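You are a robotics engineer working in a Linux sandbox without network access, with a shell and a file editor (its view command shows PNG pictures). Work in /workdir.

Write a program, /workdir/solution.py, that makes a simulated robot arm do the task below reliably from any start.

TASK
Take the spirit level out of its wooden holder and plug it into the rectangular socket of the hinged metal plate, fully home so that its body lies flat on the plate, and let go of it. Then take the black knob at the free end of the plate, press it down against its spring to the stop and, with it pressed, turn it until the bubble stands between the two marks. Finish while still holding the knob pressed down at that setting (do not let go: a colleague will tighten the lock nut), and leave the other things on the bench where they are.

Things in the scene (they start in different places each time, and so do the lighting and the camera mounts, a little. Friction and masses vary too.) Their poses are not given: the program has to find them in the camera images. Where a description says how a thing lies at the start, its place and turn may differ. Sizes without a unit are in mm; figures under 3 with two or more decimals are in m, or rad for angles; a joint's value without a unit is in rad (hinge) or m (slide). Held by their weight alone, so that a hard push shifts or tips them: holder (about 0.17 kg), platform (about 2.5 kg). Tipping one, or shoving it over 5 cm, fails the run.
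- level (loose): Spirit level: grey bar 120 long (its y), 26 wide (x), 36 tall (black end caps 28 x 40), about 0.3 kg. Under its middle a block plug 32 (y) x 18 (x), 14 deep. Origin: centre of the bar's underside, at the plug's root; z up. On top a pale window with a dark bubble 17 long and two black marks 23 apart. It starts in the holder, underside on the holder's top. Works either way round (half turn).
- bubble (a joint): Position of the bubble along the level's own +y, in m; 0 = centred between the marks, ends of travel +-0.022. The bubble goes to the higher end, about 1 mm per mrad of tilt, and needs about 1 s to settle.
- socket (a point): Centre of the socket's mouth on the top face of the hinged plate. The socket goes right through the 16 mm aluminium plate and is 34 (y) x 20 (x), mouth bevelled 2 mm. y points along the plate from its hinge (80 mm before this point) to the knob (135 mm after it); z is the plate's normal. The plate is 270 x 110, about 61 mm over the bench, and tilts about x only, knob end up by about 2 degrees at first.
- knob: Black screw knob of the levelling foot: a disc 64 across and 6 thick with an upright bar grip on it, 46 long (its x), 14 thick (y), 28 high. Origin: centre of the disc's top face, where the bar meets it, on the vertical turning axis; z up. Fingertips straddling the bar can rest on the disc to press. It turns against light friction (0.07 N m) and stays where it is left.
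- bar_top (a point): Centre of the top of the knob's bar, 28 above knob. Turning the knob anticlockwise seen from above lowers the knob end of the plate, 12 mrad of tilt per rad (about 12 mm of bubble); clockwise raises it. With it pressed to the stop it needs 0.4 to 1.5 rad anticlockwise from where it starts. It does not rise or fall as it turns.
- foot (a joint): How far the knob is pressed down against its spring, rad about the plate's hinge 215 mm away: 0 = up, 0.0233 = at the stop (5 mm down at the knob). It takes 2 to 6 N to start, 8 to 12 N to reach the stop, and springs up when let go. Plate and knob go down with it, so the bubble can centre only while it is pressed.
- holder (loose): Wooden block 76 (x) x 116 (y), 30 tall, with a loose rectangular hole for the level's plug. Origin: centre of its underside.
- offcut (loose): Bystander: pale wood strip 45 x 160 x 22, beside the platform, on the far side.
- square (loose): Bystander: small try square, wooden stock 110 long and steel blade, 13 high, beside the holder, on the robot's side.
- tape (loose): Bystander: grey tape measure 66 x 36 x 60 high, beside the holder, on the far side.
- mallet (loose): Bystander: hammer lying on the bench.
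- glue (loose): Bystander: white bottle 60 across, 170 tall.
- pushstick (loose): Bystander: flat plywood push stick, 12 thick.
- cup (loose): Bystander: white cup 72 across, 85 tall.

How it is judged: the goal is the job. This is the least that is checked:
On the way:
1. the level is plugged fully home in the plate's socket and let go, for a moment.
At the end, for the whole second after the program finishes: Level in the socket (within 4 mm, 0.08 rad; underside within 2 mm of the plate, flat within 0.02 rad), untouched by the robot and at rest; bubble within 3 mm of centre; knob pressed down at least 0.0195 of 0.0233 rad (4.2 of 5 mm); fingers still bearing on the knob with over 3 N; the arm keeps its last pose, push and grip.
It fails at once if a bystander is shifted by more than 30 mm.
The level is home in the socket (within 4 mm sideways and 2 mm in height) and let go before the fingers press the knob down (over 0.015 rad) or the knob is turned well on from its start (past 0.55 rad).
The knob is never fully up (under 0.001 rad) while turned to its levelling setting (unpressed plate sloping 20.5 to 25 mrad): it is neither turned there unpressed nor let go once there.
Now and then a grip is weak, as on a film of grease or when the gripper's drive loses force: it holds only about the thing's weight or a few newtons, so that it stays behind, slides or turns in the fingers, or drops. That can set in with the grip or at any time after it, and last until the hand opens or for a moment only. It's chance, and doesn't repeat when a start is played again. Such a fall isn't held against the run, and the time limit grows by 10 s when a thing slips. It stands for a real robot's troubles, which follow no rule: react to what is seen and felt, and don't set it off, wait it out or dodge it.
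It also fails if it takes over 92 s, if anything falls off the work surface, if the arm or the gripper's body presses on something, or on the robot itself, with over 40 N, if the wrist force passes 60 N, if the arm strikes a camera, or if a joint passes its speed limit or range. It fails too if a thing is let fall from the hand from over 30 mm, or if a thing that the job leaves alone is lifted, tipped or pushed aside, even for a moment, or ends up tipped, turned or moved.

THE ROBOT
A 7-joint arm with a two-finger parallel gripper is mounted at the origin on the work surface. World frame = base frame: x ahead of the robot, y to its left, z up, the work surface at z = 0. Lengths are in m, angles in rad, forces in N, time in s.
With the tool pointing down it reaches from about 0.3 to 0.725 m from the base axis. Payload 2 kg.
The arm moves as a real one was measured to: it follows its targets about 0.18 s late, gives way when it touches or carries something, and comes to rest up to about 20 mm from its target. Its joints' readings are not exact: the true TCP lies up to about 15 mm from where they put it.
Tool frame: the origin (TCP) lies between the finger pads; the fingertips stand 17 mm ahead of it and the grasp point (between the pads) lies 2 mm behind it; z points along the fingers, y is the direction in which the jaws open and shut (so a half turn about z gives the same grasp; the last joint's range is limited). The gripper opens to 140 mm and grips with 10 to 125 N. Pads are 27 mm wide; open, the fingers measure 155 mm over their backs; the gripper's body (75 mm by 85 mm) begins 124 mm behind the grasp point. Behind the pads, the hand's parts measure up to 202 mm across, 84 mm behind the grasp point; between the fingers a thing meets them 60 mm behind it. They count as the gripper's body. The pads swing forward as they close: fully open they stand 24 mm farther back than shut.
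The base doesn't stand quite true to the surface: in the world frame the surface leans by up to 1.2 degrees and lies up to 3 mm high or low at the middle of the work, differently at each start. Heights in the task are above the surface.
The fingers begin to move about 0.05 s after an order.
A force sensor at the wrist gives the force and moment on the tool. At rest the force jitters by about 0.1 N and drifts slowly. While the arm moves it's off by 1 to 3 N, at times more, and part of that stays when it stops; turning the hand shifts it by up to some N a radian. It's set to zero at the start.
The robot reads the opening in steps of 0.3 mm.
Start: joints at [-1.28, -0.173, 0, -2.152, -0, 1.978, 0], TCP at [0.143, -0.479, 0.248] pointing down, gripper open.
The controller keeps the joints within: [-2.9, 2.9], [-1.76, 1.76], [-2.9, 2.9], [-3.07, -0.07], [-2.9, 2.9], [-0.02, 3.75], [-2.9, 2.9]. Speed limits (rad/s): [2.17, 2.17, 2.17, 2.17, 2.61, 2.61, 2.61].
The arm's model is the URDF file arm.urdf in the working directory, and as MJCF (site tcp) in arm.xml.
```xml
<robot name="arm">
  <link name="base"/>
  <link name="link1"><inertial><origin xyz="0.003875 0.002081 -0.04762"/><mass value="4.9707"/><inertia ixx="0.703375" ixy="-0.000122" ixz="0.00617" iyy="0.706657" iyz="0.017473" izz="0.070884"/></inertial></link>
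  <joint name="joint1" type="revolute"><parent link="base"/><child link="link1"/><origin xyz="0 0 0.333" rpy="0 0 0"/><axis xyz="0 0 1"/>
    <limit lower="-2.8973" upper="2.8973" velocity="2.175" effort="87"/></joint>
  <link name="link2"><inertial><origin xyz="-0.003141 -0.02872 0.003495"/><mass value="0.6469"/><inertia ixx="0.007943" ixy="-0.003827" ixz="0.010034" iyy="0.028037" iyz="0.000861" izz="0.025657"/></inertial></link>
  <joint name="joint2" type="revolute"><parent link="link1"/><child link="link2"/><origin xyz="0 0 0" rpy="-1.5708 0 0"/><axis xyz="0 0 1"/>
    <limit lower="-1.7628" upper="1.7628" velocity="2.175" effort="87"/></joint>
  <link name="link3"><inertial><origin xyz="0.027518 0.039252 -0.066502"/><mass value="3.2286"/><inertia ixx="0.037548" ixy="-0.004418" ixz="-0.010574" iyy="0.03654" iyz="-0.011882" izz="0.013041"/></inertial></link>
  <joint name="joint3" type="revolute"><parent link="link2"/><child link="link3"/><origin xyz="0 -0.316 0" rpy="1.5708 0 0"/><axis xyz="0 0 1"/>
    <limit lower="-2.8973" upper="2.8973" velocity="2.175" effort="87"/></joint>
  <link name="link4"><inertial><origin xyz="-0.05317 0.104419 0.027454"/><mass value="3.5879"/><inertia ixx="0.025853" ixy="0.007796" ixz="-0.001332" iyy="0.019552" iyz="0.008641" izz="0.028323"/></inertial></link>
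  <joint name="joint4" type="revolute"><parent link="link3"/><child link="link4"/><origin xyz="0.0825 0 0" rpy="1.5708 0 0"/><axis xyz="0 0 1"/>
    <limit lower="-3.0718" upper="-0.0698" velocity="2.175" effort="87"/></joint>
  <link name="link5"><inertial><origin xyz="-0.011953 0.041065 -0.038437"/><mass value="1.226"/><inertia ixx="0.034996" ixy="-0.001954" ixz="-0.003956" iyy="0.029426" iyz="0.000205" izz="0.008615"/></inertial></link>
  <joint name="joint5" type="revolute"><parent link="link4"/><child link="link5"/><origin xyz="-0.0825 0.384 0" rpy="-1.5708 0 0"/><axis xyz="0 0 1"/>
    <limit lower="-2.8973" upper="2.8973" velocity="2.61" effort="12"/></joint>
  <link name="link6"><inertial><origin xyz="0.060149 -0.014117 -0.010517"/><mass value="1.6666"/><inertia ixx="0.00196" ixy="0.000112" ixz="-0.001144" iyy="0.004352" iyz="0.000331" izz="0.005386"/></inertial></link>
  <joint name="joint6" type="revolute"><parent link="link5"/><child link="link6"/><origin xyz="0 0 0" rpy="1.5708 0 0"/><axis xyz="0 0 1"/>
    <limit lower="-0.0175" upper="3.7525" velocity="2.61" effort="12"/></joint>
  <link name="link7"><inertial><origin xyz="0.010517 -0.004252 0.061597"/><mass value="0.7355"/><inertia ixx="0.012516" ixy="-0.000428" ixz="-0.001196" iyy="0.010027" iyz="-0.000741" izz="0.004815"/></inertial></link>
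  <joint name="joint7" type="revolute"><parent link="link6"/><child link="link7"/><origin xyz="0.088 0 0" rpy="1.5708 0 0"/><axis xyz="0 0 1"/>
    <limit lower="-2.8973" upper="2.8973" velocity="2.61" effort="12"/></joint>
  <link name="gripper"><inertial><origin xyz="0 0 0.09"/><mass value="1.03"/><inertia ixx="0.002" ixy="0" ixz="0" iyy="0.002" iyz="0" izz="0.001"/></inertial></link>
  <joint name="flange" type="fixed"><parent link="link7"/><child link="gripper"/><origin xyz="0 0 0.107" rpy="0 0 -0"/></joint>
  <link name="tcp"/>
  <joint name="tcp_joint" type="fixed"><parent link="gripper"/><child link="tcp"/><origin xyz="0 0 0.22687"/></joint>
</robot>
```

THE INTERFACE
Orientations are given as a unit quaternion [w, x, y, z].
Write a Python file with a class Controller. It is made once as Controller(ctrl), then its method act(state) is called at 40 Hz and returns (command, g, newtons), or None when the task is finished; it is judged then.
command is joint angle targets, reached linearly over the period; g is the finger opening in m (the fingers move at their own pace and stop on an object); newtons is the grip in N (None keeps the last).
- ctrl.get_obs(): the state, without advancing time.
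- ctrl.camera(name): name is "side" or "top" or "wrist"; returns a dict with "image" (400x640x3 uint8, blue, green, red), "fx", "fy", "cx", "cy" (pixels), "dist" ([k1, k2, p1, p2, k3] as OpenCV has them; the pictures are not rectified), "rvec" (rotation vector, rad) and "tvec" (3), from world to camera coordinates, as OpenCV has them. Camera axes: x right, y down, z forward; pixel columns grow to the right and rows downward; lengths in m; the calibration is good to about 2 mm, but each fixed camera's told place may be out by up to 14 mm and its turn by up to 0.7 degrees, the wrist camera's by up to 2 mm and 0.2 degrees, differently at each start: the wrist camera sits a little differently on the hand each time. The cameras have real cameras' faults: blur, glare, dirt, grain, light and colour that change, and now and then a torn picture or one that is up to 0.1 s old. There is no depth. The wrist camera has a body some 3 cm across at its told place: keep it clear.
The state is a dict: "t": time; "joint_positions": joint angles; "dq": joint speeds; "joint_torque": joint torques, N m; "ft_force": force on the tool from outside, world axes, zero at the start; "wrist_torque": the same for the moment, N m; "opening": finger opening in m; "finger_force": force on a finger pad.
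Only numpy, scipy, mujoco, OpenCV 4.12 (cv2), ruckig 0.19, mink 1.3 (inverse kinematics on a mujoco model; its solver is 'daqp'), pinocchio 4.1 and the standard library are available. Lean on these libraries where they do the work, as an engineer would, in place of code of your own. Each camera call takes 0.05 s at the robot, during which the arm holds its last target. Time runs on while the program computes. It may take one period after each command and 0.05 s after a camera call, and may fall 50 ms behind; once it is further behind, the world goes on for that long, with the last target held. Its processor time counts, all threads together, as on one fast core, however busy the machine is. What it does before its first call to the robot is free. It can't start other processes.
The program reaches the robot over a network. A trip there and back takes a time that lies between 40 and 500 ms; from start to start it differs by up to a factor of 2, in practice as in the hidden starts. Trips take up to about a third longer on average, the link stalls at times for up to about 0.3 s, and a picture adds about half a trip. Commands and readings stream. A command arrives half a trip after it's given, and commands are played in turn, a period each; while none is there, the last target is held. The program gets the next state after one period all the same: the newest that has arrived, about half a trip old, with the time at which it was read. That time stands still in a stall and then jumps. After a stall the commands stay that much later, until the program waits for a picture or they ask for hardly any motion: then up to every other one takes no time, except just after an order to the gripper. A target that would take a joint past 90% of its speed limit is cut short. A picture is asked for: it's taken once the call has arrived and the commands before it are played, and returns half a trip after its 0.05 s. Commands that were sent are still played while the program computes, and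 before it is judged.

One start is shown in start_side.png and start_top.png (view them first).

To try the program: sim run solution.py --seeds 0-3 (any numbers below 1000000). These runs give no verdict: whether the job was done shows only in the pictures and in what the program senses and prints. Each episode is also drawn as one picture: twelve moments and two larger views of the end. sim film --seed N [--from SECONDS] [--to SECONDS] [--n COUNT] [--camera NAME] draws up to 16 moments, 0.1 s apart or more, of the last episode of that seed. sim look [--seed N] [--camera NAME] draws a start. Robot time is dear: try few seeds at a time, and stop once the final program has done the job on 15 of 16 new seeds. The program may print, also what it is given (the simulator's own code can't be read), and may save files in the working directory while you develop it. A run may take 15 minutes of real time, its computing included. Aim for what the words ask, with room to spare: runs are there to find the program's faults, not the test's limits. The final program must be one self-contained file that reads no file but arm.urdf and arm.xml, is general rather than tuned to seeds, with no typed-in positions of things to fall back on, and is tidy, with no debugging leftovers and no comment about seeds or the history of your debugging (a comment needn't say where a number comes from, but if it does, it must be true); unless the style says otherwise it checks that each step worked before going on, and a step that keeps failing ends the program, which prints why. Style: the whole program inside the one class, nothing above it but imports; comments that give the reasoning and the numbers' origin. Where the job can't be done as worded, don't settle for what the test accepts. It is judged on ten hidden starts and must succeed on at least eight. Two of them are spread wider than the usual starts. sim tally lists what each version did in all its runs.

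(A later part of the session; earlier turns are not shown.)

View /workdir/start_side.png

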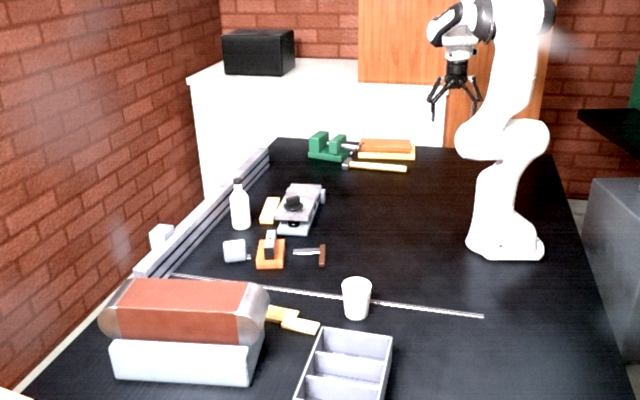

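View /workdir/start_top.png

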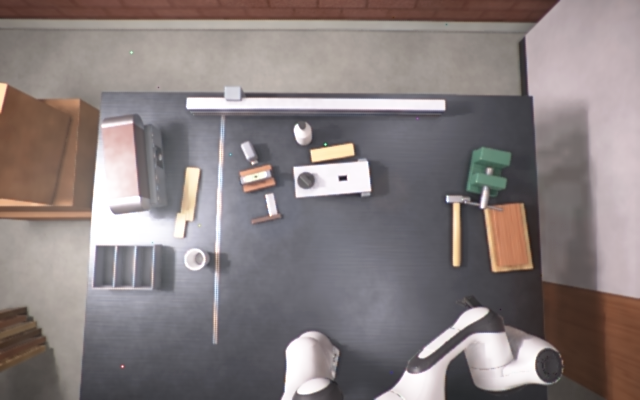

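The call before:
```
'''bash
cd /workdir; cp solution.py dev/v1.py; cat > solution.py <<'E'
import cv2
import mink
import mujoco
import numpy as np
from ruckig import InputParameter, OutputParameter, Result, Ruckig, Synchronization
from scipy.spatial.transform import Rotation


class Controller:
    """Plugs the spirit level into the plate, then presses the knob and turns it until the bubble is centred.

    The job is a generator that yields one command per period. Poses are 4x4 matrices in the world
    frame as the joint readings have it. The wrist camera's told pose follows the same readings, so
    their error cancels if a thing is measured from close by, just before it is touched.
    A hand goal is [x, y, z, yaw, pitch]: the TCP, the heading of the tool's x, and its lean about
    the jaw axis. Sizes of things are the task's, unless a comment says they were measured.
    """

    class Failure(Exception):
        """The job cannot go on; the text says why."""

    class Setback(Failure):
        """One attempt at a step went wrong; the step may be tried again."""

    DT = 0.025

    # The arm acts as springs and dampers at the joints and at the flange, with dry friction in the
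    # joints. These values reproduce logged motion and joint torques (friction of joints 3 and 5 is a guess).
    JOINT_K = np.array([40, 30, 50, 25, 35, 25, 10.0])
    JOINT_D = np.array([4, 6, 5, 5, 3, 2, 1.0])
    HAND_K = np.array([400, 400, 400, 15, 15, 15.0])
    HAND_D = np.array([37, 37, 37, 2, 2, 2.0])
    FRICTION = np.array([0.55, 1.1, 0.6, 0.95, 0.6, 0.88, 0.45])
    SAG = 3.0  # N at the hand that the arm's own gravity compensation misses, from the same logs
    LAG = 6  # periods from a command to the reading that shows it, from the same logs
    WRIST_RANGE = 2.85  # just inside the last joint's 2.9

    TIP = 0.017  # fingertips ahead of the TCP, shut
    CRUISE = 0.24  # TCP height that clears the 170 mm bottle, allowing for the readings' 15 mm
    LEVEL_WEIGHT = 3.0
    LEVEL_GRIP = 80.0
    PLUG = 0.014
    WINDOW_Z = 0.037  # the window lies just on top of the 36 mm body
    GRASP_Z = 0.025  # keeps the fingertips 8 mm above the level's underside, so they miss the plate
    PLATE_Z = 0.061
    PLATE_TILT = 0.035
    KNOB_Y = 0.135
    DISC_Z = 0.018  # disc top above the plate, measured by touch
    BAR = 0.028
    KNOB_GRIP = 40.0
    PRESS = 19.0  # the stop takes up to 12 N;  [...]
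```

View /workdir/m.png

```text
_16471_2092.pkl True 0.97 [ 0.5892  0.1572  0.0281  0.8073 -0.0337  0.003 ] 0.49
_16471_2092.pkl True 0.97 [ 0.5888  0.1586  0.0284  0.8078 -0.0294  0.002 ] 0.46
_16464_2174.pkl False 0.92 [ 0.6492 -0.0346  0.0245  2.85   -0.0006  0.0149] 0.46
_16464_2174.pkl False 0.95 [ 0.6483 -0.0326  0.0234  2.8559 -0.0018  0.0048] 0.44
_16466_2179.pkl True 0.67 [ 0.4932  0.2398  0.0942 -2.9697  0.0174  0.0204] 0.44
_16466_2179.pkl True 0.69 [ 0.4838  0.2604  0.044  -2.9751  0.018   0.0221] 0.43
_16468_2181.pkl True 0.62 [ 0.4739 -0.1315  0.0553  1.4387  0.0052  0.0093] 0.4
_16468_2181.pkl True 0.63 [ 0.4754 -0.1308  0.0556  1.4386  0.0036  0.0085] 0.47
_18003_2193.pkl False 0.93 [ 0.4752 -0.129   0.0154  0.2069  0.0147  0.002 ] 0.42
_18003_2193.pkl False 0.92 [ 0.4759 -0.1282  0.0154  0.209   0.0114 -0.0123] 0.41
_18059_2103.pkl True 0.86 [0.4627 0.1231 0.0846 3.0311 0.0096 0.0017] 0.43
_18059_2103.pkl True 0.94 [0.4628 0.1228 0.0916 3.0253 0.0268 0.0056] 0.38
_18056_2182.pkl True 1.0 [ 0.452  -0.0364  0.022  -2.2996  0.0166  0.0099] 0.48
_18056_2182.pkl True 1.0 [ 0.4511 -0.0355  0.0218 -2.2965  0.0084  0.0159] 0.41
_18374_2208.pkl True 0.79 [ 0.5965 -0.1419  0.0841 -3.0427  0.0227  0.0018] 0.43
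_18374_2208.pkl True 0.74 [ 0.559  -0.1459  0.0897  0.0986 -0.0401 -0.0079] 0.46
dev/old/22171_8953_4024.pkl
3 rest [-1.369  -0.4821 -0.2442] 0.76
4 rest [-1.0473 -0.3925 -0.0192] 0.81
5 held 1.2 [ 0.5149 -0.6339 25.4382] 0.72 0.06 | [-2.2  1.8][-0.6  0.6][-1.3  1. ][-5.5  3.7]
6 held 0.4 [ 0.1351 -0.5047 25.3097] 0.84 0.06 | [-0.1  0.4][-7.9  9. ][-0.5  1. ][-12.8  11.5]
7 held 0.1 [-0.0395  0.1851 25.2179] 0.83 0.06 | [-0.2  1. ][-7.6  9. ][ 1.1 -0.7][-10.5   7.4]
9 seat [-2.2217 -0.1414  0.024 ] 0.77 [0.022  0.9645] bar 0.57 0.77 0.48 [ -0.0786 135.9873  17.9486]
10 seat [-2.244  -0.2539  0.1858] 0.73 [0.022  0.9712] bar 0.57 0.69 0.4 [  0.2534 136.0032  17.9462]
11 seat [-2.2179 -0.3077  0.0205] 0.69 [0.022  0.9739] bar 0.6 0.75 0.42 [  0.1648 136.2272  17.9366]
12 seat [-2.0345  1.9173 -0.4263] 0.68 [0.0108 0.9844] 
13 seat [-2.2437  1.1455  1.4212] 0.58 [-0.      0.9788] 
dev/old/22275_10205_3922.pkl
3 rest [-0.0487 -0.0015 -0.0915] 0.66
4 rest [-0.1723  0.2795 -0.0015] 0.61
5 held 0.1 [-0.2328 -1.3803 26.2708] 0.65 0.05 | [-0.4  0.1][-0.5  0.2][-0.6  0.2][-1.1  0.9]
6 held 0.1 [-0.2422 -1.3358 26.3516] 0.75 0.06 | [-5.5  1.6][-9.2  9.6][ 1.4 -1.9][-10.3   7.7]
7 held 0.1 [-0.2863 -1.3675 26.4045] 0.75 0.06 | [-8.6  8.7][-9.5  6.7][ 1.3 -1.9][-10.3   7.7]
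9 seat [ 0.676  -1.7736 -4.1871] 0.81 [0.022  0.9614] bar 0.75 0.68 0.43 [  0.4503 135.6418  17.9511]
10 seat [ 1.1309 -2.5911 -5.3372] 0.79 [0.0222 0.9639] bar 0.84 0.62 0.42 [  0.3453 135.4317  17.9657]
11 seat [ 0.9475 -2.5012 -4.846 ] 0.78 [0.0224 0.9665] bar 0.72 0.55 0.43 [  0.1845 136.0933  17.9303]
12 seat [ 0.6286  0.5664 -2.6186] 0.73 [0.0118 0.9855] 
13 seat [-0.1881 -4.339  -1.3628] 0.6 [-0.0004  0.948 ] 
dev/old/22275_10214_3838.pkl
3 rest [ 0.0004 -0.0074  0.2131] 0.88
4 rest [-0.1972 -0.0195  0.0023] 0.87
5 held 0.4 [-0.1323 -0.7411 26.4647] 0.82 0.06 | [-0.9 -0.3][-4.3  4.2][-3.3  2.9][-4.2  3.9]
6 held 0.1 [-0.1681 -1.1214 26.5441] 0.8 0.06 | [ 0.3 -1.5][-0.  -1.2][ 0.1 -1.2][-11.6  11.3]
7 held 0.1 [-0.2497 -0.4974 26.6267] 0.85 0.06 | [ 0.3 -1.6][-4.   3.3][ 0.6 -1.9][-11.6  11.2]
9 seat [0.8807 7.4872 4.1492] 0.64 [-0.024   0.9521] bar 0.84 0.62 0.4 [ -0.1112 135.4829  17.9842]
10 seat [0.9892 7.5757 3.8083] 0.62 [-0.024   0.9743] bar 0.87 0.57 0.36 [ -0.2499 135.1004  17.9983]
11 seat [1.1227 7.0935 2.2491] 0.56 [-0.024   0.9406] bar 0.84 0.66 0.38 [  0.5973 137.1752  17.9264]
12 seat [1.1279 7.8505 0.8401] 0.41 [-0.024   0.6692] 
13 seat [-4.7814 -1.9973  0.2143] 0.05 [0. 0.] 
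dev/old/22276_10208_3924.pkl
3 rest [0.0115 0.0436 0.2608] 0.82
4 rest [-1.2275  1.5287 -0.0054] 0.83
5 held 6.0 [-2.1759 -1.1665 22.8881] 0.83 0.06 | [ 0.3 -0.3][ 0.7 -0.5][ 0.6 -0.4][ 1.3 -1.3]
6 held 0.1 [ 1.8915 -1.6583 26.4199] 0.75 0.06 | [-5.   3.1][-5.1  2.9][ 0.4 -3.1][-3.8  1.6]
7 held 0.2 [ 1.7513 -1.2456 26.4633] 0.74 0.06 | [-4.8  2.4][-4.6  2.3][-4.9  2.6][-3.2  0.6]
9 seat [-0.2415 -0.1169 -1.6595] 0.82 [0.0222 0.9392] bar 0.87 0.65 0.42 [ -0.4659 135.8062  17.9879]
10 seat [-0.3161 -0.6124 -1.2967] 0.83 [0.0222 0.9594] bar 0.9 0.8 0.42 [ -0.228  135.6224  17.9905]
11 seat [-0.5352 -0.6066 -0.4724] 0.73 [0.0222 0.9409] bar 0.9 0.7 0.41 [  0.6417 137.2058  17.9607]
12 seat [ 0.0223  2.1824 -3.5877] 0.79 [0.008  0.9698] 
13 seat [-0.5123 -0.5031  2.1759] 0.55 [-0.0006  0.9578] 
dev/old/22277_10204_3994.pkl
3 rest [ 4.0105 -2.2521  0.3787] 0.2
4 rest [ 3.3206 -0.0292  0.0057] 0.23
5 held 3.0 [ 3.9409 -1.2752 26.4182] 0.43 0.06 | [-6.7  3.9][-18.2  20.8][ 0.3 -1.6][ 0.3 -1.4]
6 held 1.0 [ 3.9812 -1.7693 26.3613] 0.59 0.06 | [-0.6 -1.6][ 0.5 -2.4][-0.3 -1.8][-4.4  0.8]
7 held 0.4 [ 4.3799 -0.6936 26.3457] 0.6 0.06 | [-5.  2.][-0.8 -1. ][-0.1 -1.6][-4.3  1.2]
9 seat [ 0.0348 -0.0084  0.6553] 0.69 [0.0218 0.9207] bar 0.69 0.78 0.51 [  0.4325 135.7984  17.9457]
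10 seat [ 0.1849 -0.1671  0.5032] 0.61 [0.0218 0.9179] bar 0.66 0.72 0.43 [  0.5816 135.7733  17.9444]
11 seat [ 0.5004 -0.563  -0.3199] 0.65 [0.022  0.9259] bar 0.72 0.72 0.47 [  0.6112 135.8869  17.9381]
12 seat [ 0.9655  1.4472 -2.216 ] 0.67 [0.0122 0.945 ] 
13 seat [0.7413 2.7396 2.6309] 0.45 [0.0002 0.9184] 
dev/old/22346_13062_3753.pkl
3 rest [-0.2171  0.1241  0.5097] 0.81
4 rest [-0.0366  0.0612  0.001 ] 0.8
5 held 0.2 [-0.837   0.0541 25.8469] 0.75 0.06 | [ 0.1 -0.3][3.1 2.9][-1.1 -2. ][-0.8 -1.5]
6 held 0.6 [-0.4989 -0.0372 25.815 ] 0.53 0.05 | [-5.   2.5][-10.2  12.4][ 1.8 -2.1][-3.  -0.5]
7 held 0.8 [-0.6653 -0.2083 25.7928] 0.64 0.06 | [ 2.  -1.7][-7.7  9.3][ 5.3 -3.4][ 1.  -0.9]
9 seat [-0.7106 -0.1585 -0.3617] 0.59 [0.022  0.9826] bar 0.9 0.53 0.33 [  0.3381 135.8348  17.9523]
10 seat [-0.6282 -0.3334 -1.4556] 0.62 [0.022  0.9698] bar 0.9 0.34 0.25 [  0.1572 135.6361  17.9651]
11 seat [-0.5227 -0.3418 -1.8081] 0.63 [0.022  0.9794] bar 0.99 0.36 0.24 [  0.0411 136.0079  17.9483]
12 seat [-0.826   1.7975 -1.1317] 0.61 [0.0068 0.9826] 
13 seat [-1.0981 -0.1521 -4.9713] 0.5 [-0.0002  0.9835]
```

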